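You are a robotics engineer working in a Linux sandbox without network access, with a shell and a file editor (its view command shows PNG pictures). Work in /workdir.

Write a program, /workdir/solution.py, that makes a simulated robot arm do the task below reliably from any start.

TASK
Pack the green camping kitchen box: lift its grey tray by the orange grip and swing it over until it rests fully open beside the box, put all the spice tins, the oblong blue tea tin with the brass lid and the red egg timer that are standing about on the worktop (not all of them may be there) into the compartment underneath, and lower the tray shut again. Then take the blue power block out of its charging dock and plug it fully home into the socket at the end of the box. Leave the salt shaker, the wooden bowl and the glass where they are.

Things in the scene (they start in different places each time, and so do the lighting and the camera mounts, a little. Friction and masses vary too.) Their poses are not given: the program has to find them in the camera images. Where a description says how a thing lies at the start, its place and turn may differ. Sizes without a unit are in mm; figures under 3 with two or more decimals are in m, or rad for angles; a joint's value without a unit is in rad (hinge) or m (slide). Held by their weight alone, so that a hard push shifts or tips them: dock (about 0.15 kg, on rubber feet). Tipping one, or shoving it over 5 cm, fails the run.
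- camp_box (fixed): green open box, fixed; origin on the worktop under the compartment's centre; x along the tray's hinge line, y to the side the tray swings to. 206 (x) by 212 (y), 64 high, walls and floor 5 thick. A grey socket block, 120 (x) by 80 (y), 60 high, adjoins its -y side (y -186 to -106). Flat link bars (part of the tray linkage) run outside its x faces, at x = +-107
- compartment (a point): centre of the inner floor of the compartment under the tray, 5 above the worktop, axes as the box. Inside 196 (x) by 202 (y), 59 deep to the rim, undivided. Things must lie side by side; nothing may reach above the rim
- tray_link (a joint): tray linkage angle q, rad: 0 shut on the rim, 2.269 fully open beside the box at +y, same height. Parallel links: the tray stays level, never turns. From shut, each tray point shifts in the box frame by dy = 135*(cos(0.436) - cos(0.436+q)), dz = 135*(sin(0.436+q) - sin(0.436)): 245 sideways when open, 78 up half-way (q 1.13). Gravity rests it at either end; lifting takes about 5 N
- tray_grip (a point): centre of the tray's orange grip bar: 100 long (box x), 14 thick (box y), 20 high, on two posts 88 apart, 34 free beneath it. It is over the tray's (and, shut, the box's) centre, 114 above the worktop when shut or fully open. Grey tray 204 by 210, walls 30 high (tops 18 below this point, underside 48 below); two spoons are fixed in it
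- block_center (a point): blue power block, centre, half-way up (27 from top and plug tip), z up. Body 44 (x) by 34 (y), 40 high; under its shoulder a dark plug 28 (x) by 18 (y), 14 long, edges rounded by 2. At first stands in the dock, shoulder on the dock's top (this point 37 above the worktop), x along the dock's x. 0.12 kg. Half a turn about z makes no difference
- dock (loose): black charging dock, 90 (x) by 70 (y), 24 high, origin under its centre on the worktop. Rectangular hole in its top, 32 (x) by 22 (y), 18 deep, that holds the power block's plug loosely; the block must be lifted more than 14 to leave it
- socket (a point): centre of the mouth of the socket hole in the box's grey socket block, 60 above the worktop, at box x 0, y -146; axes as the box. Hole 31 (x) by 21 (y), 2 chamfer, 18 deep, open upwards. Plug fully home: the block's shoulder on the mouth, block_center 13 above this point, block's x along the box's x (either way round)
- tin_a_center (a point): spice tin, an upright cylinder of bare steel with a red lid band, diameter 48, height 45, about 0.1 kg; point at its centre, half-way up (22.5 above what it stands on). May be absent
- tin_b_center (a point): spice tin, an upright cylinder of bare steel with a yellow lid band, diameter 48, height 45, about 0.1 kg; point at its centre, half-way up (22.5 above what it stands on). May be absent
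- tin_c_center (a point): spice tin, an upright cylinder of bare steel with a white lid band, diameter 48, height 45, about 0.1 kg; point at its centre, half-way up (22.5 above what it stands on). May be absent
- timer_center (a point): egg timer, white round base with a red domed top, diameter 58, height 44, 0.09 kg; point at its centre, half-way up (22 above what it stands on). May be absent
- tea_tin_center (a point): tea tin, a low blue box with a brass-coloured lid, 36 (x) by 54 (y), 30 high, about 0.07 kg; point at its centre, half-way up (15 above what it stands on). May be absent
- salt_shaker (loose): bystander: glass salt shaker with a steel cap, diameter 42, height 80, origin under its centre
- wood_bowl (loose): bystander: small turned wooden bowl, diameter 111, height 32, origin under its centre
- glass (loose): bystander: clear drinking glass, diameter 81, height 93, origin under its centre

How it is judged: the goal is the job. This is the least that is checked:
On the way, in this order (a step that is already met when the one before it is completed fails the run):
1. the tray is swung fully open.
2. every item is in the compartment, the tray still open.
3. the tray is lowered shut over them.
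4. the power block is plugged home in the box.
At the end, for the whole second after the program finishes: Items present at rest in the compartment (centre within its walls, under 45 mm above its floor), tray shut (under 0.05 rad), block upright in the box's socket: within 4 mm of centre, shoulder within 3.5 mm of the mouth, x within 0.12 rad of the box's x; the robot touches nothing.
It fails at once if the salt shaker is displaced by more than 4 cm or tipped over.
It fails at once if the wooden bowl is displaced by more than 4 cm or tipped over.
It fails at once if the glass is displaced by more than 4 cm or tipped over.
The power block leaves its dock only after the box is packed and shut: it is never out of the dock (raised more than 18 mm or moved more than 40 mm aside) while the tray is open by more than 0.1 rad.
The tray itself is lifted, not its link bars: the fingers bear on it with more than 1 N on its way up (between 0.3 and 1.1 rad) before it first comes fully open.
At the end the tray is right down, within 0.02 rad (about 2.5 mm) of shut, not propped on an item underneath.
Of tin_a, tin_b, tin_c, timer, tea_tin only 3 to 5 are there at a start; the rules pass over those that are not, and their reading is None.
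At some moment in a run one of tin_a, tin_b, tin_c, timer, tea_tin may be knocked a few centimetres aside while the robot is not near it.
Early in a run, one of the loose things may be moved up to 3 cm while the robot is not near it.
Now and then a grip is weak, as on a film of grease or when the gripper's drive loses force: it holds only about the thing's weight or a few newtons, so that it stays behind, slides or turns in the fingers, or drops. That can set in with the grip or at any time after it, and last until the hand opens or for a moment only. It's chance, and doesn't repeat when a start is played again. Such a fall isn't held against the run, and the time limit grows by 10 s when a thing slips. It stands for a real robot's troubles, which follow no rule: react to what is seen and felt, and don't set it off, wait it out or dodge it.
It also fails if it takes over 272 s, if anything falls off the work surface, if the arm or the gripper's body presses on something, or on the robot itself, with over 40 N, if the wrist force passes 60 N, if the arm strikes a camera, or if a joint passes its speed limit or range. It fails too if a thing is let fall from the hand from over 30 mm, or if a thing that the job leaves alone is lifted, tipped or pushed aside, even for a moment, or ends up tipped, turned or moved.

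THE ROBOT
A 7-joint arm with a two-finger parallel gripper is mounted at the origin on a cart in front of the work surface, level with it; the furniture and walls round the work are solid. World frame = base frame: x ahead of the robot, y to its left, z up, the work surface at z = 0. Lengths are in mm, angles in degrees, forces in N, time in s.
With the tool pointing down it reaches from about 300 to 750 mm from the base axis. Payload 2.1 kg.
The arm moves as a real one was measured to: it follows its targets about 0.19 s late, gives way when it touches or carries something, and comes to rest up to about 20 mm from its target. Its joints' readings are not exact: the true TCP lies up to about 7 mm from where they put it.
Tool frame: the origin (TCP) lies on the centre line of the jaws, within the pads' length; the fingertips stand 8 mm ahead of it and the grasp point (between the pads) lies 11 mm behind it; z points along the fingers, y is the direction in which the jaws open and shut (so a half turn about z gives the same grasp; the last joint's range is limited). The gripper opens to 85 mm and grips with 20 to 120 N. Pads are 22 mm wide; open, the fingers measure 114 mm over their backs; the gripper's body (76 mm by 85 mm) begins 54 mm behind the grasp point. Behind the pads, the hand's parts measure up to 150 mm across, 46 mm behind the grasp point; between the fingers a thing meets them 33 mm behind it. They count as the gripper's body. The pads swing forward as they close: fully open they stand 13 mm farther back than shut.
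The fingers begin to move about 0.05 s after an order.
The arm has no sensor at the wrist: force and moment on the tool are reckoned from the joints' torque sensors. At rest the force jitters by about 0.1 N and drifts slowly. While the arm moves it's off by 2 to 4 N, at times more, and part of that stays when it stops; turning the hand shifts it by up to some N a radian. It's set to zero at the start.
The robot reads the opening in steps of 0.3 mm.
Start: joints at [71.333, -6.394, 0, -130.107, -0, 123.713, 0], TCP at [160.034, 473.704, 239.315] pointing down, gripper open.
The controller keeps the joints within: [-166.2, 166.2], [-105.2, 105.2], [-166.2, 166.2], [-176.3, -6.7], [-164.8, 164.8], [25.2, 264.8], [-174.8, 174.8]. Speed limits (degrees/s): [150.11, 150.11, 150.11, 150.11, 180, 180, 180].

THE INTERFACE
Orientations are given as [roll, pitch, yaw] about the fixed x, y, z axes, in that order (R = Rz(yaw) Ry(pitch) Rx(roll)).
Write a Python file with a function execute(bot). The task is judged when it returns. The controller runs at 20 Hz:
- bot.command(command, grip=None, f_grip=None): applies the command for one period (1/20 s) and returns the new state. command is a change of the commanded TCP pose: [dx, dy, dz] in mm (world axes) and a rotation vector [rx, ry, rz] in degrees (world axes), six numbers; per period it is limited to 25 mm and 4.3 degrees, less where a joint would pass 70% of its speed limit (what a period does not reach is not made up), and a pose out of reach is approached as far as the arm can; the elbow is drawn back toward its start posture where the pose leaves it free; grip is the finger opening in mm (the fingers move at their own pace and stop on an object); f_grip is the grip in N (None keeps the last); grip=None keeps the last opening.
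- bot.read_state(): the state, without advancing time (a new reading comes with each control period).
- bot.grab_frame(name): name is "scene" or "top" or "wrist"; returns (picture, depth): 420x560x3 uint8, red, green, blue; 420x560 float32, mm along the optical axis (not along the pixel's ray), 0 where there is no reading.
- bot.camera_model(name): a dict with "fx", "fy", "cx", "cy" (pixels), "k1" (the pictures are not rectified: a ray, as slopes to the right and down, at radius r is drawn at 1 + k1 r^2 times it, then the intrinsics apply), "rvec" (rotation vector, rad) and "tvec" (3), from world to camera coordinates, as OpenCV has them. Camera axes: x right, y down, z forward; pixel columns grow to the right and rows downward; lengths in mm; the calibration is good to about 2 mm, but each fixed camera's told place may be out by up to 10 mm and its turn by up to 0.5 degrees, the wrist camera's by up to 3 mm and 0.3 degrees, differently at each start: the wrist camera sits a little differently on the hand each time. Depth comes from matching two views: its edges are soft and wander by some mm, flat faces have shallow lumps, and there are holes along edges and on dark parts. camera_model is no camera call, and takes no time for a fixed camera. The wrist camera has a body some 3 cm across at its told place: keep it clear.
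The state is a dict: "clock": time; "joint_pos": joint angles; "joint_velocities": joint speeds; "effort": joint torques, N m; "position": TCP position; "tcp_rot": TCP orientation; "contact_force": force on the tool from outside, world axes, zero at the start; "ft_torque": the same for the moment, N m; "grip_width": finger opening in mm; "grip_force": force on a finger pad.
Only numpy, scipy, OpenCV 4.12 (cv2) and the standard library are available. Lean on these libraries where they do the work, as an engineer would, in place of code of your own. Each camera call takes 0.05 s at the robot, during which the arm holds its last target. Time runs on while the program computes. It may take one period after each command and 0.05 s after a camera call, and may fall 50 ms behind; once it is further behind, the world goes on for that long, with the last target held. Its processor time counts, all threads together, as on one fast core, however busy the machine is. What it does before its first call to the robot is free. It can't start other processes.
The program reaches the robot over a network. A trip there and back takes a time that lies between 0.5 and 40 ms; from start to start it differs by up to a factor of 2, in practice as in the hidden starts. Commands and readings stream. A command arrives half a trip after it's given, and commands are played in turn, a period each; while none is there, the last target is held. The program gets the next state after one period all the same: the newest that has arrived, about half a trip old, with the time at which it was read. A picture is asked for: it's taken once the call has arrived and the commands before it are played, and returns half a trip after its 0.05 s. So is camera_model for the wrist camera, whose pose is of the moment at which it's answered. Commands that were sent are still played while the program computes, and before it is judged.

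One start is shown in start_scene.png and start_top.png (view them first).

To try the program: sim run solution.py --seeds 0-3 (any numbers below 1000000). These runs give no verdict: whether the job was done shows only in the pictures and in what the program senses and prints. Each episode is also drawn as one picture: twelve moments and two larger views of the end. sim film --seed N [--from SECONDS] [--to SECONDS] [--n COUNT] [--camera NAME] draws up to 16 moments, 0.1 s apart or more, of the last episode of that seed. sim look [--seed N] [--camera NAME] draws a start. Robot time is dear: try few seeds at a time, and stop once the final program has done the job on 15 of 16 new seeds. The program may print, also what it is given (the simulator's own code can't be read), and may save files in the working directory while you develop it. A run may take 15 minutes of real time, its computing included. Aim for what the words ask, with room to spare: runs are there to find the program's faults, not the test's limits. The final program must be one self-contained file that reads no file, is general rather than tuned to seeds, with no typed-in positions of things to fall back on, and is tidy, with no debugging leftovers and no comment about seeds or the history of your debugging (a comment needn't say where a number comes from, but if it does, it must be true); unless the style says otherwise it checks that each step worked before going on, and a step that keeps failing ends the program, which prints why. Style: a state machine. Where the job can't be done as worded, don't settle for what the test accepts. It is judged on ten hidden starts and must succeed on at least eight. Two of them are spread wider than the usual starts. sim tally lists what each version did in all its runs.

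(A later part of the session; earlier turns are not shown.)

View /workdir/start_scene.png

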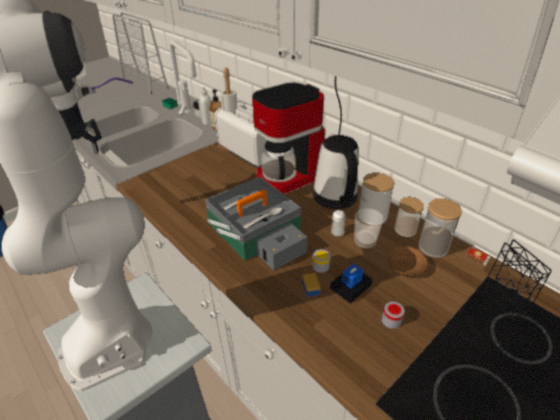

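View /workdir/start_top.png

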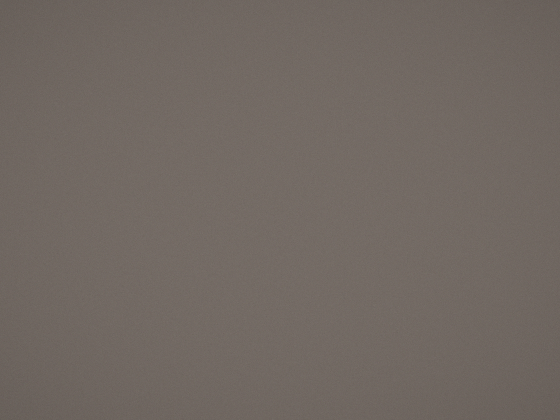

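```bash
cd /workdir; cat > solution.py <<'E'
"""Pack the camping kitchen box and plug its power block in.

A state machine (class Job) on top of three layers:
  Arm         smooth moves, with an outer loop that trims away the arm's sag and friction
  View, maps  wrist pictures as point clouds and height maps, levelled on the worktop
  planners    grasps and set-down places that keep the hand clear of its surroundings
Lengths are in mm, angles in rad unless a name says otherwise, forces in N.
"""
from collections import Counter, deque
from dataclasses import dataclass

import cv2
import numpy as np
from scipy.optimize import least_squares
from scipy.spatial.transform import Rotation

cv2.setNumThreads(1)

# Robot
PERIOD = 0.05
OPEN = 85.0
TIP = 5.0                     # fingertips ahead of the TCP at the openings used on items
WRIST_HEIGHT, WRIST_RADIUS = 370.0, 70.0    # room the wrist needs over the TCP, with margin
REACH = (280.0, 780.0)
FORCE_LIMIT = 35.0
TIME_LIMIT = 268.0

# Box, in its own frame
BOX_HALF = np.array([103.0, 106.0])
INNER_HALF = np.array([98.0, 101.0])
TRAY_HALF = np.array([102.0, 105.0])
BOX_FLOOR, RIM, TRAY_TOP, GRIP_TOP = 5.0, 64.0, 96.0, 124.0
LINK, LINK_ANGLE, LINK_OPEN = 135.0, 0.436, 2.269
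SOCKET = np.array([0.0, -146.0, 60.0])
SOCKET_BLOCK_HALF = np.array([60.0, 40.0])
CORNER_SLOTS = [(60.0, 39.0), (-60.0, 39.0), (60.0, -39.0), (-60.0, -39.0)]

# Power block: half sizes of its body, and the length of the plug under it
BODY_HALF = np.array([22.0, 17.0, 20.0])
PLUG = 14.0

# Working heights of the TCP
CARRY_Z, LOOK_Z, SURVEY_Z = 120.0, 210.0, 290.0

# Height maps
CELL = 2.0
MAP_ORIGIN = np.array([200.0, -660.0])
MAP_SHAPE = (330, 660)

UP = np.array([0.0, 0.0, 1.0])


class GiveUp(Exception):
    """The job can't be finished; the message says why."""


class Slipped(Exception):
    """The fingers have closed on nothing while they should hold something."""


class Blocked(Exception):
    """The hand has met an unexpected force."""


# ---------------------------------------------------------------- geometry

def wrap(angle, period=2 * np.pi):
    return (angle + period / 2) % period - period / 2


def turn(yaw):
    return Rotation.from_rotvec(UP * yaw)


def down(yaw, lean=0.0):
    """Tool pointing down; a positive lean takes the wrist back to the camera's side."""
    return Rotation.from_euler("ZXY", [yaw, np.pi, lean])


def at(xy, z):
    return np.array([xy[0], xy[1], z], float)


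def box_distance(points, half):
    """Signed distance from a box (or rectangle) centred on the origin."""
    d = np.abs(points) - half
    return np.linalg.norm(np.maximum(d, 0), axis=-1) + np.minimum(d.max(axis=-1), 0)


def disk(radius):
    size = 2 * int(round(radius / CELL)) + 1
    return cv2.getStructuringElement(cv2.MORPH_ELLIPSE, (size, size))


def largest_blob(mask):
    count, labels, stats, _ = cv2.connectedComponentsWithStats(mask.astype(np.uint8))
    return labels == 1 + np.argmax(stats[1:, cv2.CC_STAT_AREA]) if count > 1 else mask


@dataclass
class Frame:
    """A place and a turn on the worktop."""
    xy: np.ndarray
    yaw: float

    def axes(self):
        c, s = np.cos(self.yaw), np.sin(self.yaw)
        return np.array([[c, -s], [s, c]])

    def local(self, xy):
        return (np.asarray(xy)[..., :2] - self.xy) @ self.axes()

    def world(self, xy):
        return np.asarray(xy)[..., :2] @ self.axes().T + self.xy

    def shifted(self, xy):
        return Frame(self.world(xy), self.yaw)


def bounding_rectangle(xy):
    """Frame (x along the longer side) and side lengths of the tightest rectangle."""
    centre, (a, b), degrees = cv2.minAreaRect(np.ascontiguousarray(xy, np.float32))
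    yaw = np.radians(degrees) + (0 if a >= b else np.pi / 2)
    return Frame(np.array(centre), wrap(yaw, np.pi)), np.array([max(a, b), min(a, b)])


def fit_outline(xy, half, guess):
    """The frame that lays a rectangle's outline on the points, and the share of them on it."""
    xy = xy[::1 + len(xy) // 1200]
    fit = least_squares(lambda v: box_distance(Frame(v[:2], v[2]).local(xy), half),
                        [*guess.xy, guess.yaw], loss="cauchy", f_scale=2.5,
                        x_scale=[1, 1, 0.01], max_nfev=30)
    return Frame(fit.x[:2], fit.x[2]), np.mean(np.abs(fit.fun) < 4)


def tray_shift(q):
    """Sideways and upward shift of the tray at linkage angle q."""
    return LINK * np.array([np.cos(LINK_ANGLE) - np.cos(LINK_ANGLE + q),
                            np.sin(LINK_ANGLE + q) - np.sin(LINK_ANGLE)])


TRAY_TRAVEL = tray_shift(LINK_OPEN)[0]


# ---------------------------------------------------------------- arm

class Arm:
    """Cartesian moves in levelled coordinates, in which the worktop is truly at z = 0."""
    FREE = np.full(6, 0.12)                         # trim gains per period: x, y, z, turns
    FINE = np.array([0.2, 0.2, 0.2, 0.15, 0.15, 0.15])
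    SIDEWAYS = FREE * [1, 1, 0, 1, 1, 1]
    YIELDING = np.zeros(6)

    def __init__(self, bot):
        self.bot = bot
        self.state = bot.read_state()
        self.tilt, self.floor = Rotation.identity(), 0.0    # error of the joints' readings
        self.goal = self.sent = self.expected = self.reading()
        self.pipeline = deque([self.goal] * 3)
        self.trim = np.zeros(6)
        self.opening, self.squeeze = OPEN, 40.0
        self.holding = False
        self.guarded = True

    def reading(self):
        return (np.array(self.state["position"], float),
                Rotation.from_euler("xyz", self.state["tcp_rot"], degrees=True))

    def levelled(self, pose):
        return pose[0] - UP * self.floor, self.tilt * pose[1]

    @property
    def pose(self):
        return self.levelled(self.reading())

    @property
    def target(self):
        return self.levelled(self.goal)

    @property
    def force(self):
        return np.array(self.state["contact_force"], float)

    @property
    def width(self):
        return self.state["grip_width"]

    def error(self, pose):
        p, r = self.reading()
        return np.r_[pose[0] - p, (pose[1] * r.inv()).as_rotvec()]

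    def step(self, p, r, gains):
        """One control period towards (p, r)."""
        self.goal = (p + UP * self.floor, self.tilt.inv() * r)
        self.pipeline.append(self.goal)
        due, was = self.pipeline.popleft(), self.expected
        self.expected = (was[0] + 0.4 * (due[0] - was[0]),
                         Rotation.from_rotvec(0.4 * (due[1] * was[1].inv()).as_rotvec()) * was[1])
        wanted_p = self.goal[0] + self.trim[:3]
        wanted_r = Rotation.from_rotvec(self.trim[3:]) * self.goal[1]
        shift = wanted_p - self.sent[0]
        spin = (wanted_r * self.sent[1].inv()).as_rotvec(degrees=True)
        shift *= 24.0 / max(24.0, np.linalg.norm(shift))
        spin *= 4.2 / max(4.2, np.linalg.norm(spin))
        self.sent = (self.sent[0] + shift, Rotation.from_rotvec(spin, degrees=True) * self.sent[1])
        self.state = self.bot.command(np.r_[shift, spin], grip=self.opening, f_grip=self.squeeze)

        bound = np.array([1, 1, 1, 0.005, 0.005, 0.005])
        self.trim += gains * np.clip(self.error(self.expected), -6 * bound, 6 * bound)
        self.trim = np.clip(self.trim, -40 * bound, 40 * bound)
        if self.holding and self.width < 7:
            self.holding = False
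            raise Slipped
        if self.guarded and np.linalg.norm(self.force) > FORCE_LIMIT:
            raise Blocked

    def wait(self, seconds, gains=YIELDING):
        for _ in range(round(seconds / PERIOD)):
            self.step(*self.target, gains)

    def follow(self, path, seconds, gains=FREE, until=None):
        """Run path(0..1) with a smooth start and stop. True if `until` cut it short."""
        count = max(2, int(np.ceil(seconds / PERIOD)))
        for i in range(1, count + 1):
            self.step(*path(0.5 - 0.5 * np.cos(np.pi * i / count)), gains)
            if until and until():
                return True
        return False

    def move(self, p, r=None, speed=220.0, gains=FREE, until=None):
        p0, r0 = self.target
        r = r0 if r is None else r
        spin = (r * r0.inv()).as_rotvec()
        # Take the turn the way round that keeps the last joint away from its stops.
        heading = np.arctan2(p0[1], p0[0])
        yaw0, yaw1 = (wrap(x.as_euler("xyz")[2] - heading) for x in (r0, r))
        if abs(yaw1 - yaw0) > np.pi:
            spin *= 1 - 2 * np.pi / np.linalg.norm(spin)
        distance = np.linalg.norm(p - p0)
        seconds = max(distance / speed, np.sqrt(distance / 250.0), np.linalg.norm(spin) / 0.85)
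        return self.follow(lambda s: (p0 + s * (p - p0), Rotation.from_rotvec(s * spin) * r0),
                           seconds, gains, until)

    def rise(self, z, speed=150.0, gains=FREE):
        p = self.target[0]
        if p[2] < z:
            self.move(at(p, z), speed=speed, gains=gains)

    def settle(self, tolerance=1.5, seconds=2.0, gains=FINE):
        """Hold the target until the hand rests on it."""
        calm = 0
        for _ in range(round(seconds / PERIOD)):
            before = self.reading()[0]
            self.step(*self.target, gains)
            error = self.error(self.goal) * (gains > 0)
            resting = np.linalg.norm(self.reading()[0] - before) < 0.25 * tolerance
            near = np.linalg.norm(error[:3]) < tolerance and np.linalg.norm(error[3:]) < 0.012 * tolerance
            calm = calm + 1 if resting and near else 0
            if calm >= 2:
                return

    def still(self):
        """Let the hand come to rest, wherever that is."""
        for i in range(20):
            before = self.reading()[0]
            self.step(*self.target, self.FREE * (i < 3))
            if i >= 4 and np.linalg.norm(self.reading()[0] - before) < 0.3:
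                return

    def stay(self):
        """Make the place where the hand is the target, which takes the load off a contact."""
        self.goal = self.expected = self.reading()
        self.pipeline = deque([self.goal] * 3)

    def fingers(self, opening, gains=YIELDING):
        self.opening = opening
        widths = deque(maxlen=3)
        for i in range(40):
            self.step(*self.target, gains)
            widths.append(self.width)
            if i >= 4 and np.ptp(widths) < 0.4:
                return

    def grasp(self, squeeze, narrowest, widest):
        """Close the fingers; True if they stop at a plausible width."""
        self.squeeze = squeeze
        self.fingers(0.0)
        self.holding = narrowest < self.width < widest
        return self.holding

    def release(self, opening):
        self.holding = False
        self.fingers(min(opening, OPEN))


# ---------------------------------------------------------------- cameras

class Camera:
    def __init__(self, bot, name):
        self.bot, self.name = bot, name
        m = bot.camera_model(name)
        matrix = np.array([[m["fx"], 0, m["cx"]], [0, m["fy"], m["cy"]], [0, 0, 1]])
        pixels = np.dstack(np.meshgrid(np.arange(560.0), np.arange(420.0))).reshape(-1, 1, 2)
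        slopes = cv2.undistortPoints(pixels, matrix, np.array([m["k1"], 0, 0, 0]))
        self.rays = np.dstack([slopes.reshape(420, 560, 2), np.ones((420, 560))]).astype(np.float32)
        self.focal = m["fx"]

    def capture(self):
        picture, depth = self.bot.grab_frame(self.name)
        m = self.bot.camera_model(self.name)
        to_world = Rotation.from_rotvec(np.array(m["rvec"], float)).inv()
        eye = -to_world.apply(np.array(m["tvec"], float))
        depth = cv2.medianBlur(np.array(depth, np.float32), 5)
        points = transform(self.rays * depth[..., None], to_world, eye)
        slope = cv2.morphologyEx(depth, cv2.MORPH_GRADIENT, np.ones((3, 3))) * self.focal / 2
        return View(cv2.cvtColor(picture, cv2.COLOR_RGB2HSV), points, depth > 0, slope < 5 * depth)


def transform(points, rotation, shift):
    return cv2.transform(points, np.c_[rotation.as_matrix(), shift].astype(np.float32))


@dataclass
class View:
    hsv: np.ndarray
    points: np.ndarray
    valid: np.ndarray           # has a depth and isn't part of the hand
    smooth: np.ndarray          # not on a depth edge
    in_tool: np.ndarray = None  # the points in the tool frame

    @property
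    def z(self):
        return self.points[..., 2]

    def colour(self, low, high):
        return cv2.inRange(self.hsv, low, high) > 0

    def orange(self):
        return self.colour((5, 185, 50), (30, 255, 255))

    def blue(self):
        return self.colour((98, 130, 35), (125, 255, 255))

    def wood(self):
        return self.colour((5, 60, 20), (25, 215, 255))

    def between(self, low, high):
        return self.valid & self.smooth & (self.z > low) & (self.z < high)


def fit_worktop(view):
    """Coefficients of z = a x + b y + c through the worktop, or None if too little is seen."""
    points = view.points[::4, ::4][(view.between(-20, 20) & view.wood())[::4, ::4]].astype(float)
    for band in (8, 4, 2, 2):
        if len(points) < 600:
            return None
        design = np.c_[points[:, :2], np.ones(len(points))]
        plane = np.linalg.lstsq(design, points[:, 2], rcond=None)[0]
        points = points[np.abs(design @ plane - points[:, 2]) < band]
    return plane if np.linalg.eigvalsh(np.cov(points[:, :2].T))[0] > 20 ** 2 else None


CELLS = np.dstack(np.meshgrid(*map(np.arange, MAP_SHAPE), indexing="ij")) * CELL + MAP_ORIGIN + CELL / 2
UNSEEN = -100.0


def height_map(view):
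    """Highest point in each cell. Depth edges count only on tall things, whose rims are thin."""
    points = view.points[view.valid & (view.smooth | (view.z > 68)) & (view.z > -20)]
    index = np.floor((points[:, :2] - MAP_ORIGIN) / CELL).astype(int)
    inside = np.all((index >= 0) & (index < MAP_SHAPE), axis=1)
    heights = np.full(MAP_SHAPE, UNSEEN, np.float32)
    np.maximum.at(heights.reshape(-1), index[inside] @ [MAP_SHAPE[1], 1], points[inside, 2])
    return np.where(heights == UNSEEN, cv2.medianBlur(heights, 3), heights)


def map_points(heights, mask):
    return np.c_[CELLS[mask], heights[mask]]


# ---------------------------------------------------------------- finding things

def find_tray(view, yaw_guess=None):
    """The tray's frame (y either way round unless guessed) and the height of its floor."""
    bar = view.points[largest_blob(view.orange() & view.between(GRIP_TOP - 10, GRIP_TOP + 25))]
    if len(bar) < 200:
        return None
    guess, _ = bounding_rectangle(bar[:, :2])
    if yaw_guess is not None:
        guess.yaw = yaw_guess
    walls = view.points[view.valid & (view.z > TRAY_TOP - 10) & (view.z < TRAY_TOP + 25)]
    walls = walls[np.abs(box_distance(guess.local(walls), TRAY_HALF)) < 20]
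    if len(walls) < 300:
        return None
    tray, share = fit_outline(walls[:, :2], TRAY_HALF - 1.5, guess)
    inside = view.points[view.between(RIM - 5, GRIP_TOP)][::5]
    inside = inside[box_distance(tray.local(inside), TRAY_HALF) < -10]
    return (tray, float(np.median(inside[:, 2]))) if share > 0.5 else None


def socket_top(view, box):
    """Points on the top face of the socket block."""
    points = view.points[view.between(SOCKET[2] - 3, SOCKET[2] + 3)]
    return points[box_distance(box.local(points) - SOCKET[:2], SOCKET_BLOCK_HALF) < 12]


def find_socket(view, box):
    """The socket's place, from the outline of its block and of its hole."""
    guess = box.shifted(SOCKET[:2])
    local = guess.local(view.points)
    top = view.valid & (np.abs(view.z - SOCKET[2]) < 5) & (box_distance(local, SOCKET_BLOCK_HALF) < 12)
    hole = view.between(SOCKET[2] - 22, SOCKET[2] - 5) & (box_distance(local, np.array([15.5, 10.5])) < 9)
    if top.sum() < 3000 or hole.sum() < 100:
        return None
    edges = local[top & ~cv2.erode(top.astype(np.uint8), np.ones((3, 3))).astype(bool)]
    edges = edges[(edges[:, 1] < 28) & (box_distance(edges, np.array([15.5, 10.5])) < 9)]

    def misfit(shift):
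        return box_distance(edges - shift, np.array([16.0, 11.0]))
    shift = least_squares(misfit, np.median(local[hole], axis=0).astype(float), loss="cauchy").x
    return guess.shifted(shift)


def find_rim(view, box):
    rim = view.points[view.valid & (view.z > RIM - 12) & (view.z < RIM + 4)]
    local = box.local(rim)
    beside_socket = (local[:, 1] < -BOX_HALF[1]) & (np.abs(local[:, 0]) < SOCKET_BLOCK_HALF[0] + 8)
    rim = rim[(np.abs(box_distance(local, INNER_HALF + 2)) < 10) & ~beside_socket]
    if len(rim) < 300:
        return box
    fit, share = fit_outline(rim[:, :2], INNER_HALF + 2, box)
    return Frame(fit.xy, box.yaw) if share > 0.5 else box


@dataclass
class Item:
    frame: Frame        # x along its longer side
    size: np.ndarray
    top: float
    shape: str          # "tin", "timer", or "oblong" for the tea tin and whatever lies on its side
    perched: bool       # rests on the box or on another item

    def distance(self, xy):
        """Signed distance from its footprint."""
        local = self.frame.local(xy)
        if self.shape == "oblong":
            return box_distance(local, self.size / 2)
        return np.linalg.norm(local, axis=-1) - self.size[0] / 2

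    def tip_height(self):
        """Where the fingertips go to grasp it."""
        if self.perched:
            return self.top - 24
        return 6.0 if self.shape == "timer" else max(6.0, self.top - 26)


def split_blobs(mask):
    """Cell indices of each compact lump in the mask; lumps that touch are parted."""
    mask = cv2.morphologyEx(mask.astype(np.uint8), cv2.MORPH_OPEN, disk(10))
    thickness = cv2.distanceTransform(mask, cv2.DIST_L2, 5) * CELL
    count, labels = cv2.connectedComponents(mask)
    rows, columns = np.nonzero(labels)
    for label in range(1, count):
        cells = np.c_[rows, columns][labels[rows, columns] == label]
        left, ranges = thickness[tuple(cells.T)], []
        while left.max() >= 12 or not ranges:
            peak = np.argmax(left)
            away = np.linalg.norm(cells - cells[peak], axis=1) * CELL
            ranges.append(away - left[peak])
            left = np.where(away < 38, 0, left)
        owner = np.argmin(ranges, axis=0)
        yield from (tuple(cells[owner == i].T) for i in range(len(ranges)))


def find_items(heights, box):
    """Everything of an item's size that isn't lying in the compartment."""
    heights = cv2.medianBlur(heights, 3)
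    local = box.local(CELLS)
    from_box = np.minimum(box_distance(local, BOX_HALF + [8, 0]),
                          box_distance(local - SOCKET[:2], SOCKET_BLOCK_HALF))
    under_tray = (local[..., 1] > BOX_HALF[1] + 15) & (local[..., 1] < TRAY_TRAVEL + 115) \
        & (np.abs(local[..., 0]) < 120)
    standing = (heights > 27) & (heights < 61) & (from_box > 3) & ~under_tray
    perched = (heights > RIM + 3) & (heights < 125) & (from_box < 10) & ~under_tray
    items = []
    for mask in (standing, perched):
        for cells in split_blobs(mask):
            frame, size = bounding_rectangle(CELLS[cells])
            size += CELL
            top = float(np.percentile(heights[cells], 90))
            if size[0] > 70 or size[0] < 32 or size[1] < 24 \
                    or not REACH[0] < np.linalg.norm(frame.xy) < REACH[1]:
                continue
            away = box_distance(frame.local(CELLS), size / 2)
            around = heights[(away > 4) & (away < 14) & (heights > UNSEEN)
                             & ((from_box > 3) | (mask is perched))]
            if len(around) == 0 or np.mean(around < top - 12) < 0.45 or np.mean(around > top + 18) > 0.2:
                continue
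            is_round = size[1] > 0.82 * size[0] and len(cells[0]) * CELL ** 2 < 0.87 * size.prod()
            if not is_round:
                shape = "oblong"
            elif np.mean(heights[cells] > top - 3) > 0.6:
                shape, size = "tin", np.full(2, 48.0)
            else:
                shape, size = "timer", np.full(2, 58.0)
            items.append(Item(frame, size, top, shape, mask is perched))
    return items


@dataclass
class Block:
    """Pose of the power block's body."""
    centre: np.ndarray
    rotation: Rotation

    def lean(self):
        return np.arccos(np.clip(self.rotation.apply(UP)[2], -1, 1))


def find_block(view):
    """The block's pose, from the face that it turns upwards."""
    blue = largest_blob(view.blue() & view.valid)
    points = view.points[blue & view.smooth].astype(float)
    if len(points) < 300:
        return None
    face = points[points[:, 2] > np.percentile(points[:, 2], 90) - 6]
    for _ in range(4):
        middle = face.mean(axis=0)
        normal = np.linalg.eigh(np.cov(face.T))[1][:, 0]
        normal *= np.sign(normal[2])
        face = points[np.abs((points - middle) @ normal) < 1.5]
    level = Rotation.align_vectors([normal], [UP])[0]
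    flat = level.inv().apply(view.points[blue] - middle)
    frame, size = bounding_rectangle(flat[np.abs(flat[:, 2]) < 4, :2])
    rotation = level * turn(frame.yaw)
    return Block(middle + level.apply(at(frame.xy, -BODY_HALF[2])), rotation)


def block_in_hand(view, guess):
    """The held block's pose in the tool frame: between the pads it can only slide and pitch."""
    blue = view.blue() & (np.linalg.norm(view.in_tool - guess.centre, axis=-1) < 60)
    points = view.in_tool[blue & view.smooth].astype(float)
    if len(points) < 300:
        return None
    sideways = np.mean(np.percentile(points[:, 1], [1, 99]))
    points = points[::1 + len(points) // 800]

    def pose(v):
        return Block(np.array([v[0], sideways, v[1]]), Rotation.from_rotvec([0, v[2], 0]) * guess.rotation)

    def misfit(v):
        block = pose(v)
        return box_distance(block.rotation.inv().apply(points - block.centre), BODY_HALF)
    fits = [least_squares(misfit, [guess.centre[0], guess.centre[2], pitch], loss="soft_l1",
                          x_scale=[1, 1, 0.03], max_nfev=20) for pitch in (0.0, -0.4, 0.4)]
    return pose(min(fits, key=lambda fit: fit.cost).x)


# ---------------------------------------------------------------- planning

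def hand_clearance(obstacles, frame, tip_z, opening):
    """Least distance between the obstacle points and the hand on its way down to a grasp."""
    if len(obstacles) == 0:
        return np.inf
    local = frame.local(obstacles)
    half = opening / 2
    parts = np.array([  # middle and half size in x, half size in y, start above the fingertips
        [0, 11, half + 15, 0], [0, 14, half + 23, 32], [0, 20, half + 33, 45],
        [0, 43, max(half + 33, 69), 70], [-60, 40, 40, 118]])
    gaps = np.stack([np.abs(local[:, :1] - parts[:, 0]) - parts[:, 1],
                     np.abs(local[:, 1:]) - parts[:, 2],
                     tip_z + parts[:, 3] - obstacles[:, 2:]])
    return float(np.min(np.linalg.norm(np.maximum(gaps, 0), axis=0) + np.minimum(gaps.max(axis=0), 0)))


def obstacles_around(heights, item):
    mask = heights > 10
    mask[1::2], mask[:, 1::2] = False, False
    points = map_points(cv2.dilate(heights, np.ones((2, 2))), mask)
    away = item.distance(points)
    return points[(away > 6) & (away < 130)]


@dataclass
class Grasp:
    yaw: float
    width: float
    opening: float
    clearance: float


def plan_grasp(heights, item, handy_yaw):
    """The turn and opening that leave the hand most room, near the handy turn if there's a choice."""
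    obstacles = obstacles_around(heights, item)
    if item.shape == "oblong":
        options = [(item.frame.yaw, item.size[1], 0.0), (item.frame.yaw + np.pi / 2, item.size[0], 8.0)]
    else:
        options = [(handy_yaw + a, item.size[0], 0.0) for a in np.radians(np.arange(-90, 90, 10))]
    heading = np.arctan2(item.frame.xy[1], item.frame.xy[0])
    middle = (heading + handy_yaw) / 2
    best, best_score = None, -np.inf
    for yaw, width, penalty in options:
        yaw = middle + wrap(yaw - middle, np.pi)
        for spare, tightness in ((24.0, 0.0), (14.0, 6.0)):
            opening = min(OPEN, width + spare)
            room = hand_clearance(obstacles, Frame(item.frame.xy, yaw), item.tip_height(), opening)
            score = min(room, 16) + min(room - 4, 0) - penalty - tightness - 2 * abs(yaw - handy_yaw)
            if score > best_score:
                best, best_score = Grasp(yaw, width, opening, room), score
    return best


def plan_place(contents, item, grasp, tip_z):
    """Where in the compartment (box frame) the held item goes; `contents` are points in that frame."""
    corners = INNER_HALF * np.array([[1, 1], [-1, 1], [-1, -1], [1, -1], [1, 1]])
    walls = np.concatenate([np.linspace(a, b, 40) for a, b in zip(corners, corners[1:])])
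    obstacles = np.r_[np.c_[walls, np.full(len(walls), RIM)], contents]

    def room(place):
        held = Item(Frame(place.xy, place.yaw + item.frame.yaw - grasp.yaw),
                    item.size, item.top, item.shape, False)
        return min(held.distance(obstacles).min(),
                   hand_clearance(obstacles, place, tip_z, grasp.width + 10))
    for slot in [(0.0, 0.0)] if item.shape == "timer" else CORNER_SLOTS:
        place = Frame(np.array(slot), 0.0)
        if room(place) > 3:
            return place, room(place)
    steps = np.arange(-63.0, 64.0, 9.0)
    places = [Frame(np.array([x, y]), yaw) for x in steps for y in steps
              for yaw in np.radians([0, -45, 45, -90])]
    place = max(places, key=lambda p: min(room(p), 6) + 0.03 * np.linalg.norm(p.xy) - 0.3 * abs(p.yaw))
    return place, room(place)


# ---------------------------------------------------------------- the job

class Job:
    """Each state is a method that does one step, checks it, and returns the next state."""

    def __init__(self, bot):
        self.scene, self.wrist = Camera(bot, "scene"), Camera(bot, "wrist")
        self.arm = Arm(bot)
        self.heights = np.full(MAP_SHAPE, UNSEEN, np.float32)
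        self.overhead = np.zeros((0, 3))    # wall cupboards and the like
        self.box = None
        self.shut_height = None             # of the tray's floor
        self.items = []                     # still to be packed
        self.contents = None                # points seen in the compartment, box frame
        self.item = self.grasp = None
        self.block_xy = self.held_block = None
        self.resume = self.find_box         # the state that starts the current step afresh
        self.failures = Counter()

    def run(self):
        state = self.find_box
        while state:
            try:
                if self.arm.state["clock"] > TIME_LIMIT:
                    raise GiveUp("out of time")
                self.log(state.__name__)
                state = state()
            except Slipped:
                state = self.recover("the grip slipped", allowed=8)
            except Blocked:
                state = self.recover("the hand was blocked", allowed=3)

    def log(self, text):
        print(f"{self.arm.state['clock']:6.1f} s  {text}")

    def failed(self, what, allowed=3):
        self.log(what)
        self.failures[what] += 1
        if self.failures[what] > allowed:
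            raise GiveUp(f"{what} ({self.failures[what]} times)")

    def recover(self, what, allowed):
        arm = self.arm
        arm.guarded = False
        arm.stay()
        if arm.holding:
            arm.wait(0.3)
            self.lower(arm.target[0] * [1, 1, 0] + UP * 12)
            arm.release(arm.width + 12)
        arm.rise(min(arm.target[0][2] + 60, self.headroom(arm.target[0])))
        arm.guarded = True
        self.failed(what, allowed)
        return self.resume

    # ------------------------------------------------------------ skills

    def headroom(self, xy):
        """Highest TCP at which the upright wrist stays under the cupboards."""
        over = self.overhead[(self.overhead[:, 0] < xy[0] + WRIST_RADIUS)
                             & (np.abs(self.overhead[:, 1] - xy[1]) < WRIST_RADIUS)]
        return over[:, 2].min() - WRIST_HEIGHT if len(over) else np.inf

    def travel(self, p, r, speed=240.0):
        """Up first, across, down last, and low wherever the cupboards overhang."""
        arm = self.arm
        arm.rise(min(CARRY_Z, p[2]))
        start = arm.target[0]
        line = np.linspace(start, p, 12)
        limits = np.array([self.headroom(point) for point in line])
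        if np.any(line[:, 2] > limits + 2):
            low = np.flatnonzero(np.isfinite(limits))
            z = limits.min()
            if low[0] > 0:
                arm.move(at(line[low[0] - 1], z), r, speed)
            if low[-1] < len(line) - 1:
                arm.move(at(line[low[-1] + 1], z), r, speed)
        arm.move(p, r, speed)

    def lower(self, p, speed=50.0, touch=7.0):
        """Move down to p, or until something bears the hand up. True on a touch."""
        arm = self.arm
        unloaded = arm.force[2]

        def touching():
            return arm.force[2] - unloaded > touch
        touched = arm.move(p, speed=speed, until=touching)
        for _ in range(6):
            if touched:
                break
            arm.wait(PERIOD, arm.FREE)
            touched = touching()
        if touched:
            arm.stay()
        return touched

    def look(self):
        """A wrist picture, levelled on the worktop in it; the arm is levelled along with it."""
        arm = self.arm
        arm.still()
        view = self.wrist.capture()
        arm.wait(PERIOD)
        p, r = arm.reading()
        view.in_tool = tool = transform(view.points, r.inv(), -r.inv().apply(p))
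        hand = (tool[..., 2] < 16) & (np.abs(tool[..., 0]) < 50) & (np.abs(tool[..., 1]) < 90)
        view.valid &= cv2.dilate((hand & view.valid).astype(np.uint8), np.ones((13, 13))) == 0
        plane = fit_worktop(view)
        if plane is not None:
            normal = np.r_[-plane[:2], 1.0]
            arm.tilt = Rotation.align_vectors([UP], [normal])[0]
            arm.floor = plane @ [p[0], p[1], 1.0]
        p, r = arm.pose
        view.points = transform(tool, r, p)
        return view

    def look_from(self, xy, z, yaw):
        """Look from over xy, or from as near as the cupboards and the reach allow."""
        xy = np.array(xy, float)
        xy *= np.clip(np.linalg.norm(xy), 380, 690) / np.linalg.norm(xy)
        while self.headroom(xy) < z:
            xy[0] -= 5
        if not self.arm.holding:
            self.arm.opening = OPEN
        self.travel(at(xy, z), down(yaw))
        return self.look()

    def remember(self, view):
        heights = height_map(view)
        self.heights = np.where(heights > UNSEEN, heights, self.heights)
        return heights

    def sweep(self):
        """Map the worktop from the box's socket end onwards, and note where the blue block is."""
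        most_blue = 0
        first = self.box.world(SOCKET)[1] - 60
        stations = [(510.0, y) for y in np.linspace(first, -370.0, 3)]
        if self.arm.target[0][1] < stations[1][1]:
            stations.reverse()
        for xy in stations:
            view = self.look_from(xy, SURVEY_Z, 0.0)
            self.remember(view)
            blue = view.points[largest_blob(view.blue() & view.between(5, 130))]
            if len(blue) > most_blue:
                most_blue, self.block_xy = len(blue), np.median(blue[:, :2], axis=0)

    def see_tray(self, expected_travel):
        """The tray's frame, its floor's height, and how far it is beside the box."""
        for travel in (expected_travel, TRAY_TRAVEL - expected_travel):
            view = self.look_from(self.box.world([15, travel]), SURVEY_Z - 20, self.box.yaw)
            found = find_tray(view, self.box.yaw)
            if found:
                return *found, self.box.local(found[0].xy)[1]
        raise GiveUp("the tray is not to be seen")

    def swing_tray(self, tray, raised, start, end):
        """Take the tray by its grip and lead it along its arc from linkage angle start to end."""
        arm = self.arm
        side = at(tray.axes()[:, 1], 0)
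        grip = at(tray.xy, GRIP_TOP - 13 + raised)

        def on_arc(q):
            across, up = tray_shift(q) - tray_shift(start)
            return grip + side * across + UP * up
        # Lean the wrist back as far as it takes to pass in front of the cupboards.
        arc = [on_arc(q) for q in np.linspace(start, end, 9)]
        lean = 0.0
        while lean < 0.45 and any(
                self.headroom(tray.axes()[:, 0] * -300 * np.sin(lean) + p[:2]) < 200 for p in arc):
            lean += 0.05
        hand = down(tray.yaw, lean)
        arm.opening = 50.0
        arm.move(grip + UP * 40, hand)
        arm.settle(3.0)
        arm.move(grip, speed=80)
        arm.settle()
        if arm.grasp(70.0, 10, 19):
            arm.follow(lambda s: (on_arc(start + s * (end - start)), hand), 4.5, arm.YIELDING)
            arm.move(arm.target[0] - UP * 5, gains=arm.YIELDING)
            arm.wait(0.4)
            arm.stay()
            arm.wait(0.2)
        arm.release(50.0)
        arm.rise(GRIP_TOP + 40)

    # ------------------------------------------------------------ states

    def find_box(self):
        view = self.scene.capture()
        x = view.points[..., 0]
        overhead = view.points[view.between(420, 800) & (x > 400) & (x < 720)]
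        self.overhead = np.unique(np.round(overhead / 5), axis=0) * 5
        near = np.linalg.norm(view.points[..., :2], axis=-1) < REACH[1]
        grip = view.points[largest_blob(view.orange() & view.valid & near & (np.abs(view.z - 105) < 35))]
        if len(grip) < 15:
            self.failed("the scene camera shows no orange grip")
            return self.find_box
        view = self.look_from(np.median(grip[:, :2], axis=0), SURVEY_Z - 20, 0.0)
        found = find_tray(view)
        if not found:
            self.failed("the wrist camera shows no tray")
            return self.find_box
        tray, self.shut_height = found
        self.box = max((Frame(tray.xy, wrap(tray.yaw + a)) for a in (0, np.pi)),
                       key=lambda box: len(socket_top(view, box)))
        self.remember(view)
        return self.open_tray

    def open_tray(self):
        self.resume = self.check_open
        self.swing_tray(self.box, 0.0, 0.0, LINK_OPEN)
        return self.check_open

    def check_open(self):
        tray, height, travel = self.see_tray(TRAY_TRAVEL)
        if abs(travel - TRAY_TRAVEL) < 15 and height < self.shut_height + 3:
            return self.survey
        self.failed("the tray is not open", allowed=4)
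        if travel > TRAY_TRAVEL / 2:
            raise GiveUp("something keeps the tray from resting fully open")
        self.swing_tray(tray, height - self.shut_height, 0.0, LINK_OPEN)
        return self.check_open

    def survey(self):
        self.resume = self.survey
        if self.contents is None:
            self.see_compartment()
        self.sweep()
        self.items = find_items(self.heights, self.box)
        self.log(f"to pack: {[item.shape for item in self.items]}")
        return self.pick if self.items else self.shut_tray

    def see_compartment(self):
        view = self.look_from(self.box.world([30, -10]), LOOK_Z + 30, self.box.yaw)
        self.box = find_rim(view, self.box)
        heights = self.remember(view)
        mask = (heights > BOX_FLOOR + 10) & (box_distance(self.box.local(CELLS), INNER_HALF) < -7)
        mask = cv2.morphologyEx(mask.astype(np.uint8), cv2.MORPH_OPEN, disk(4)) > 0
        points = map_points(heights, mask)[::3]
        self.contents = np.c_[self.box.local(points), points[:, 2]]

    def refind(self, view, item, within):
        found = find_items(self.remember(view), self.box)
        found = [other for other in found if np.linalg.norm(other.frame.xy - item.frame.xy) < within]
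        return min(found, key=lambda other: np.linalg.norm(other.frame.xy - item.frame.xy), default=None)

    def pick(self):
        arm, box = self.arm, self.box
        if not self.items:
            return self.survey
        self.items.sort(key=lambda item: (plan_grasp(self.heights, item, box.yaw).clearance < 5,
                                          np.linalg.norm(item.frame.xy - box.xy)))
        item = self.items.pop(0)
        over = max(CARRY_Z, item.top + 50)
        item = self.refind(self.look_from(item.frame.xy + [40, 0], over + 90, 0.0), item, 70)
        if item:
            grasp = plan_grasp(self.heights, item, box.yaw)
            self.travel(at(item.frame.xy, over), down(grasp.yaw))
            item = self.refind(self.look(), item, 12)
        if not item:
            self.failed("an item is not where it was seen", allowed=6)
            return self.pick
        grasp = plan_grasp(self.heights, item, box.yaw)
        self.log(f"{item.shape} at {np.round(item.frame.xy)}, {grasp.clearance:.0f} mm of room")
        if grasp.clearance < -2:
            self.failed("no room for the fingers round an item", allowed=5)
            return self.pick

        arm.opening = grasp.opening
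        arm.move(at(item.frame.xy, over), down(grasp.yaw)) if \
            (arm.target[1] * down(grasp.yaw).inv()).magnitude() > 0.2 else None
        arm.move(at(item.frame.xy, item.top + 18), down(grasp.yaw))
        arm.settle(2.0)
        touched = self.lower(at(item.frame.xy, item.tip_height() + TIP), touch=10.0)
        if not touched:
            arm.settle(2.0, seconds=1.0)
        if touched or not arm.grasp(50.0, 22, 70):
            arm.release(grasp.opening)
            arm.rise(over)
            self.failed("a grasp missed", allowed=5)
            return self.survey
        grasp.width = arm.width
        self.item, self.grasp = item, grasp
        return self.place

    def place(self):
        arm, item, grasp = self.arm, self.item, self.grasp
        contents, self.contents = self.contents, None
        tip_z = BOX_FLOOR + (6.0 if item.perched else item.tip_height())
        arm.rise(max(CARRY_Z, item.top + 45))
        place, room = plan_place(contents, item, grasp, tip_z)
        self.log(f"to {place.xy} in the compartment, {room:.0f} mm of room")
        xy = self.box.world(place.xy)
        self.travel(at(xy, arm.target[0][2]), down(self.box.yaw + place.yaw), speed=200)
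        arm.move(at(xy, tip_z + TIP + RIM + 8))
        arm.settle(2.0)
        self.lower(at(xy, tip_z + TIP))
        arm.release(arm.width + 10)
        arm.rise(CARRY_Z - 10)
        self.see_compartment()
        if len(self.contents) < len(contents) + 40:
            self.failed("an item has not arrived in the compartment", allowed=4)
            return self.survey
        return self.pick

    def shut_tray(self):
        self.resume = self.shut_tray
        tray, height, travel = self.see_tray(TRAY_TRAVEL)
        if travel > TRAY_TRAVEL / 2:
            self.swing_tray(tray, 0.0, LINK_OPEN, 0.0)
        return self.check_shut

    def check_shut(self):
        tray, height, travel = self.see_tray(0.0)
        if travel > TRAY_TRAVEL / 2:
            self.failed("the tray is still open", allowed=4)
            return self.shut_tray
        self.log(f"tray {height - self.shut_height:.1f} mm above shut")
        if height > self.shut_height + 2:
            self.failed("the tray is propped up", allowed=2)
            self.resume, self.contents = self.check_open, None
            self.swing_tray(tray, height - self.shut_height, 0.0, LINK_OPEN)
            return self.check_open
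        self.box = Frame(tray.xy, (tray.yaw + self.box.yaw) / 2)
        return self.take_block

    def take_block(self):
        arm = self.arm
        self.resume = self.take_block
        view = self.look_from(self.block_xy + [50, 0], LOOK_Z, 0.0)
        block = find_block(view)
        if not block:
            self.failed("the power block is not where it was seen")
            self.sweep()
            return self.take_block
        self.remember(view)
        self.block_xy = block.centre[:2]
        top = block.centre[2] + BODY_HALF[2]
        item = Item(Frame(self.block_xy, block.rotation.as_euler("xyz")[2]), 2 * BODY_HALF[:2],
                    top, "oblong", False)
        grasp = plan_grasp(self.heights, item, self.box.yaw)
        self.log(f"block at {np.round(block.centre)}, {grasp.clearance:.0f} mm of room")
        self.travel(at(self.block_xy, max(CARRY_Z, top + 30)), down(grasp.yaw))
        arm.opening = grasp.opening
        arm.move(at(self.block_xy, top + 18))
        arm.settle(2.0)
        touched = self.lower(at(self.block_xy, item.tip_height() + TIP), touch=10.0)
        if not touched:
            arm.settle(1.0)
        if touched or not arm.grasp(70.0, grasp.width - 5, grasp.width + 5):
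            arm.release(grasp.opening)
            arm.rise(top + 30)
            self.failed("the grasp on the block missed")
            return self.take_block
        p, r = arm.pose
        self.held_block = Block(r.inv().apply(block.centre - p), r.inv() * block.rotation)
        arm.rise(arm.target[0][2] + 25, speed=40, gains=arm.FREE * [0, 0, 1, 0, 0, 0])
        return self.plug

    def hand_for_block(self, socket, height):
        """Hand pose that holds the block over the socket with its shoulder `height` above the mouth."""
        held = self.held_block
        turns = [turn(socket.yaw + a) * held.rotation.inv() for a in (0, np.pi)]
        handy = down(socket.yaw + 0.5)
        r = min(turns, key=lambda r: (r * handy.inv()).magnitude())
        return at(socket.xy, SOCKET[2] + BODY_HALF[2] + height) - r.apply(held.centre), r

    def plug(self):
        arm = self.arm
        p, r = self.hand_for_block(self.box.shifted(SOCKET[:2]), PLUG + 35)
        arm.rise(p[2])
        self.travel(p + r.apply([45, 0, 0]), r, speed=150)
        view = self.look()
        socket, held = find_socket(view, self.box), block_in_hand(view, self.held_block)
        if not socket or not held:
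            self.failed("the socket or the held block is not to be seen")
            return self.plug
        self.log(f"held {np.round(held.centre, 1)} was {np.round(self.held_block.centre, 1)} "
                 f"pitch {np.degrees((held.rotation * self.held_block.rotation.inv()).magnitude()):.1f} "
                 f"socket {np.round(self.box.local(socket.xy), 1)}")
        self.held_block, self.block_xy = held, socket.xy
        for offset in [(0, 0), (3, 0), (-3, 0), (0, 3), (0, -3)]:
            aim = socket.shifted(offset)
            arm.move(*self.hand_for_block(aim, PLUG + 6))
            arm.settle(0.8, seconds=3.0)
            home = self.hand_for_block(aim, 0.0)[0]
            touched = self.lower(home + UP * 7, speed=15.0)
            self.log(f"touched {touched} {np.round(arm.pose[0] - home, 1)} {np.round(arm.force, 1)}")
            if arm.pose[0][2] - home[2] < PLUG - 4:
                unloaded = arm.force[2]
                arm.move(at(arm.target[0], home[2] - 20), speed=20.0, gains=arm.YIELDING,
                         until=lambda: arm.force[2] - unloaded > 12)
                arm.wait(0.3)
                self.log(f"pressed {np.round(arm.pose[0] - home, 1)} {np.round(arm.force, 1)}")
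                arm.stay()
                arm.wait(0.3)
                arm.release(arm.width + 10)
                arm.rise(home[2] + 45)
                return self.check_plug
        self.failed("the plug does not find the socket")
        return self.plug

    def check_plug(self):
        socket = self.box.shifted(SOCKET[:2])
        block = find_block(self.look_from(socket.world([60, 0]), LOOK_Z, self.box.yaw))
        if block:
            off = np.linalg.norm(socket.local(block.centre))
            proud = block.centre[2] - BODY_HALF[2] - SOCKET[2]
            self.log(f"block {off:.1f} mm off centre, {proud:.1f} mm proud, leaning {block.lean():.2f}")
            if off < 7 and proud < 2.5 and block.lean() < 0.1:
                self.log("done")
                return None
        self.failed("the block is not home")
        return self.take_block


def execute(bot):
    try:
        Job(bot).run()
    except GiveUp as reason:
        print(f"Giving up: {reason}")
E
cat > harness.py <<'E'

import pickle,os,traceback
_exec=execute
class Spy:
    def __init__(s,b): s.b=b;s.log=[];s.fr=[];s.job=None
    def command(s,c,grip=None,f_grip=None):
        st=s.b.command(c,grip=grip,f_grip=f_grip);a=s.job.arm
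        s.log.append(np.r_[st['clock'],a.goal[0],st['position'],a.trim,st['contact_force'],st['grip_width'],st['grip_force'],st['joint_pos'],(a.goal[1]*Rotation.from_euler('xyz',st['tcp_rot'],degrees=True).inv()).as_rotvec(degrees=True)]);return st
    def read_state(s): return s.b.read_state()
    def grab_frame(s,n):
        f=s.b.grab_frame(n);s.fr.append([n,f,None,s.b.read_state(),s.job.box,s.job.held_block]);return f
    def camera_model(s,n):
        m=s.b.camera_model(n)
        if s.fr and s.fr[-1][2] is None: s.fr[-1][2]=m
        return m
def execute(bot):
    spy=Spy(bot);spy.job=job=JOB(spy)
    try: job.run()
    except GiveUp as r: print('Giving up:',r)
    except Exception: traceback.print_exc()
    tag='%06d'%(int(abs(spy.fr[0][2]['tvec'].sum())*1000)%1000000)
    print('tag',tag,'box',job.box)
    for f in spy.fr:
        f[4]=f[4] and (f[4].xy,f[4].yaw);f[5]=f[5] and (f[5].centre,f[5].rotation.as_quat())
    pickle.dump((np.array(spy.log),spy.fr),open('d/r%s.pkl'%tag,'wb'))
JOB=Job
E
cat > rl.py <<'E'
import pickle,numpy as np,cv2,solution as S
from scipy.spatial.transform import Rotation
np.set_printoptions(precision=1,suppress=True,linewidth=200)
class B:
    def __init__(s,f): s.f=f
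    def read_state(s): return s.f[3]
    def command(s,*a,**k): return s.f[3]
    def grab_frame(s,n): return s.f[1]
    def camera_model(s,n): return s.f[2]
def load(t): return pickle.load(open(f'd/r{t}.pkl','rb'))
def view(f):
    j=S.Job(B(f));j.arm.guarded=False
    if len(f)>4 and f[4]: j.box=S.Frame(*f[4])
    return j.look(),j
def sheet(t,a=0,b=1e9,w=5):
    L,F=load(t);I=[]
    for i,f in enumerate(F):
        if a<=f[3]['clock']<=b:
            im=cv2.resize(f[1][0][...,::-1],(336,252),interpolation=cv2.INTER_AREA);cv2.putText(im,'%d: %.1f'%(i,f[3]['clock']),(4,16),0,.55,(0,255,0),2);I.append(im)
    while len(I)%w:I.append(I[0]*0)
    cv2.imwrite('pics/a.png',np.vstack([np.hstack(I[i:i+w]) for i in range(0,len(I),w)]))
def trace(t,a,b,n=1):
    L,F=load(t)
    for r in L[(L[:,0]>=a)&(L[:,0]<=b)][::n]: print('%.2f'%r[0],r[1:4],'e',r[4:7]-r[1:4],r[-3:],'trim',r[7:10],'F',r[13:16],'w',r[16:18])
E
cat > t.py <<'E'
from rl import *
import time
log,fr,sc=pickle.load(open('d/p1.pkl','rb'))
H=np.full(S.MAP_SHAPE,S.UNSEEN,np.float32)
for i,(f,m,s) in enumerate(fr):
    v,j=view(['wrist',f,m,s]);t=time.time();j.look();t1=time.time()
    if i==0: box=S.find_tray(v);print(box);box=box[0]
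    h=S.height_map(v);t2=time.time();it=S.find_items(h,box);t3=time.time();H=np.where(h>-100,h,H)
    print(i,t1-t,t2-t1,t3-t2,S.find_socket(v,box) and box.local(S.find_socket(v,box).xy))
    b=S.find_block(v);print(b and (b.centre,b.rotation.as_euler('xyz',degrees=True)))
    for x in it:print('   ',x,S.plan_grasp(H,x,0))
E
python3 t.py
```

```text
(Frame(xy=array([498.3, 216.5]), yaw=np.float64(-0.028124759759165254)), 70.53656005859375)
0 0.01894068717956543 0.0363306999206543 0.26253628730773926 [  -0.6 -146. ]
(array([571.6, -89.1,  44.6]), array([ 0.9, -0.8,  0.8]))
    Item(frame=Frame(xy=array([411., 142.]), yaw=np.float64(-1.5707963267948966)), size=array([58., 58.]), top=92.07379150390625, shape='timer', perched=True) Grasp(yaw=np.float64(0.0), width=np.float64(58.0), opening=np.float64(82.0), clearance=-3.2105560302734375)
    Item(frame=Frame(xy=array([426., 244.]), yaw=np.float64(0.0)), size=array([64., 40.]), top=90.0127944946289, shape='oblong', perched=True) Grasp(yaw=np.float64(-1.1102230246251565e-16), width=np.float64(40.0), opening=np.float64(64.0), clearance=-10.000000000000004)
    Item(frame=Frame(xy=array([479.7, 310.9]), yaw=np.float64(-1.4711276728014924)), size=array([58., 58.]), top=94.849609375, shape='timer', perched=True) Grasp(yaw=np.float64(1.5707963267948966), width=np.float64(58.0), opening=np.float64(82.0), clearance=-4.871307373046872)
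    Item(frame=Frame(xy=array([484., 216.]), yaw=np.float64(-1.5707963267948966)), size=array([58., 58.]), top=124.65818786621094, shape='timer', perched=True) Grasp(yaw=np.float64(-5.551115123125783e-17), width=np.float64(58.0), opening=np.float64(82.0), clearance=20.256601444556612)
    Item(frame=Frame(xy=array([586., 297.]), yaw=np.float64(-1.5707963267948966)), size=array([58., 40.]), top=94.58202362060547, shape='oblong', perched=True) Grasp(yaw=np.float64(1.5707963267948968), width=np.float64(40.0), opening=np.float64(64.0), clearance=-3.5583038330078125)
    Item(frame=Frame(xy=array([585., 125.]), yaw=np.float64(-1.5707963267948966)), size=array([58., 58.]), top=94.17710876464844, shape='timer', perched=True) Grasp(yaw=np.float64(-6.938893903907228e-17), width=np.float64(58.0), opening=np.float64(82.0), clearance=-1.0497894287109375)
    Item(frame=Frame(xy=array([591., 183.]), yaw=np.float64(-1.5707963267948966)), size=array([38., 30.]), top=94.24205017089844, shape='oblong', perched=True) Grasp(yaw=np.float64(1.5707963267948966), width=np.float64(30.0), opening=np.float64(54.0), clearance=-2.5008773803710938)
    Item(frame=Frame(xy=array([411., 314.]), yaw=np.float64(-1.5707963267948966)), size=array([58., 58.]), top=94.86286926269531, shape='timer', perched=True) Grasp(yaw=np.float64(0.17453292519943286), width=np.float64(58.0), opening=np.float64(82.0), clearance=-0.235870361328125)
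1 0.01622462272644043 0.026235342025756836 0.2708883285522461 [  -4.6 -147.3]
(array([565.8, -89.5,  44.3]), array([ 0.7, -0.4,  2. ]))
    Item(frame=Frame(xy=array([ 405., -243.]), yaw=np.float64(0.7853981633974483)), size=array([48., 48.]), top=45.98077392578125, shape='tin', perched=False) Grasp(yaw=np.float64(0.0), width=np.float64(48.0), opening=np.float64(72.0), clearance=53.54354391938433)
    Item(frame=Frame(xy=array([ 504., -257.]), yaw=np.float64(0.7853981633974483)), size=array([48., 48.]), top=45.93135070800781, shape='tin', perched=False) Grasp(yaw=np.float64(2.7755575615628914e-17), width=np.float64(48.0), opening=np.float64(72.0), clearance=29.13873041801282)
    Item(frame=Frame(xy=array([ 520., -382.]), yaw=np.float64(-1.5707963267948966)), size=array([48., 48.]), top=30.794418334960938, shape='tin', perched=False) Grasp(yaw=np.float64(0.17453292519943275), width=np.float64(48.0), opening=np.float64(72.0), clearance=21.370579924794633)
    Item(frame=Frame(xy=array([659.8, 189. ]), yaw=np.float64(-1.3045442501664324)), size=array([48.1, 26. ]), top=42.23222732543945, shape='oblong', perched=False) Grasp(yaw=np.float64(-1.3045442501664324), width=np.float64(26.031387329101562), opening=np.float64(50.03138732910156), clearance=-12.215246862835915)
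    Item(frame=Frame(xy=array([570.5, 145.4]), yaw=np.float64(0.14189706781824563)), size=array([58., 58.]), top=91.74946594238281, shape='timer', perched=True) Grasp(yaw=np.float64(-1.3962634015954636), width=np.float64(58.0), opening=np.float64(82.0), clearance=-6.732233412011144)
    Item(frame=Frame(xy=array([517.9, 136.3]), yaw=np.float64(0.3217505394672229)), size=array([60.2, 48.2]), top=85.77997589111328, shape='oblong', perched=True) Grasp(yaw=np.float64(0.32175053946722293), width=np.float64(48.16925811767578), opening=np.float64(72.16925811767578), clearance=-10.367519761007445)
    Item(frame=Frame(xy=array([479.8, 127.4]), yaw=np.float64(-1.1071487361541847)), size=array([43.1, 28.8]), top=95.14468383789062, shape='oblong', perched=True) Grasp(yaw=np.float64(0.4636475906407117), width=np.float64(43.143653869628906), opening=np.float64(67.1436538696289), clearance=-6.748161315917969)
2 0.024586915969848633 0.030737876892089844 0.19986176490783691 None
(array([562.1, -89.1,  44.5]), array([ 0.1, -0.2,  2.1]))
    Item(frame=Frame(xy=array([ 399., -244.]), yaw=np.float64(0.7853981633974483)), size=array([48., 48.]), top=46.236724853515625, shape='tin', perched=False) Grasp(yaw=np.float64(-5.551115123125783e-17), width=np.float64(48.0), opening=np.float64(72.0), clearance=17.87741405185657)
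    Item(frame=Frame(xy=array([ 432.2, -379.6]), yaw=np.float64(-0.463647557351198)), size=array([58., 58.]), top=43.64956283569336, shape='timer', perched=False) Grasp(yaw=np.float64(0.0), width=np.float64(58.0), opening=np.float64(82.0), clearance=39.755608993107806)
    Item(frame=Frame(xy=array([ 499., -259.]), yaw=np.float64(-1.5707963267948966)), size=array([48., 48.]), top=46.00297546386719, shape='tin', perched=False) Grasp(yaw=np.float64(5.551115123125783e-17), width=np.float64(48.0), opening=np.float64(72.0), clearance=29.63391254519832)
    Item(frame=Frame(xy=array([ 516., -390.]), yaw=np.float64(-1.5707963267948966)), size=array([52., 36.]), top=30.6420955657959, shape='oblong', perched=False) Grasp(yaw=np.float64(5.551115123125783e-17), width=np.float64(52.0), opening=np.float64(76.0), clearance=12.544609054468543)
    Item(frame=Frame(xy=array([ 565., -303.]), yaw=np.float64(0.7853981633974483)), size=array([48., 48.]), top=45.814788818359375, shape='tin', perched=False) Grasp(yaw=np.float64(0.0), width=np.float64(48.0), opening=np.float64(72.0), clearance=21.40096450496888)
3 0.015930891036987305 0.028418540954589844 0.18718910217285156 None
(array([522.1, -91.6,  43. ]), array([25.1, 87.1, 30.4]))
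    Item(frame=Frame(xy=array([ 402.5, -243.5]), yaw=np.float64(-0.7853981633974483)), size=array([48., 48.]), top=46.041255950927734, shape='tin', perched=False) Grasp(yaw=np.float64(-5.551115123125783e-17), width=np.float64(48.0), opening=np.float64(72.0), clearance=52.36714677969249)
    Item(frame=Frame(xy=array([ 435., -376.]), yaw=np.float64(0.0)), size=array([58., 58.]), top=44.161800384521484, shape='timer', perched=False) Grasp(yaw=np.float64(0.0), width=np.float64(58.0), opening=np.float64(82.0), clearance=36.928306929075056)
    Item(frame=Frame(xy=array([ 503., -256.]), yaw=np.float64(0.0)), size=array([48., 48.]), top=45.92335891723633, shape='tin', perched=False) Grasp(yaw=np.float64(-2.7755575615628914e-17), width=np.float64(48.0), opening=np.float64(72.0), clearance=28.95201746355751)
    Item(frame=Frame(xy=array([ 518., -399.]), yaw=np.float64(-1.5707963267948966)), size=array([48., 48.]), top=30.645401000976562, shape='tin', perched=False) Grasp(yaw=np.float64(-1.2217304763960306), width=np.float64(48.0), opening=np.float64(72.0), clearance=5.054240175674092)
    Item(frame=Frame(xy=array([ 568., -301.]), yaw=np.float64(0.0)), size=array([48., 48.]), top=46.009552001953125, shape='tin', perched=False) Grasp(yaw=np.float64(2.7755575615628914e-17), width=np.float64(48.0), opening=np.float64(72.0), clearance=25.000000000000004)
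4 0.013114452362060547 0.019192934036254883 0.1309504508972168 None
None
    Item(frame=Frame(xy=array([ 404., -242.]), yaw=np.float64(-1.5707963267948966)), size=array([48., 48.]), top=46.00094223022461, shape='tin', perched=False) Grasp(yaw=np.float64(0.0), width=np.float64(48.0), opening=np.float64(72.0), clearance=53.99862810636216)
    Item(frame=Frame(xy=array([ 438., -372.]), yaw=np.float64(0.0)), size=array([52., 40.]), top=44.130165100097656, shape='oblong', perched=False) Grasp(yaw=np.float64(-1.5707963267948968), width=np.float64(52.0), opening=np.float64(76.0), clearance=10.0)
    Item(frame=Frame(xy=array([ 503.5, -256.5]), yaw=np.float64(-0.7853981633974483)), size=array([48., 48.]), top=45.94467544555664, shape='tin', perched=False) Grasp(yaw=np.float64(-1.1102230246251565e-16), width=np.float64(48.0), opening=np.float64(72.0), clearance=28.294849917542592)
    Item(frame=Frame(xy=array([ 568.6, -301.2]), yaw=np.float64(-1.1071487361541847)), size=array([48., 48.]), top=45.92169189453125, shape='tin', perched=False) Grasp(yaw=np.float64(5.551115123125783e-17), width=np.float64(48.0), opening=np.float64(72.0), clearance=25.36533548257921)
5 0.024184465408325195 0.030975341796875 0.2036733627319336 [  -2.8 -144.9]
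None
    Item(frame=Frame(xy=array([ 421., -173.]), yaw=np.float64(0.0)), size=array([46., 30.]), top=45.924495697021484, shape='oblong', perched=False) Grasp(yaw=np.float64(-1.5707963267948966), width=np.float64(46.0), opening=np.float64(70.0), clearance=32.67033556470565)
    Item(frame=Frame(xy=array([451.4, 140.9]), yaw=np.float64(-1.515297822344246)), size=array([58., 58.]), top=94.34341430664062, shape='timer', perched=True) Grasp(yaw=np.float64(-5.551115123125783e-17), width=np.float64(58.0), opening=np.float64(82.0), clearance=-1.9107666015625)
    Item(frame=Frame(xy=array([403., 140.]), yaw=np.float64(-1.5707963267948966)), size=array([52., 42.]), top=95.51324462890625, shape='oblong', perched=True) Grasp(yaw=np.float64(1.5707963267948966), width=np.float64(42.0), opening=np.float64(66.0), clearance=-4.000000000000003)
```

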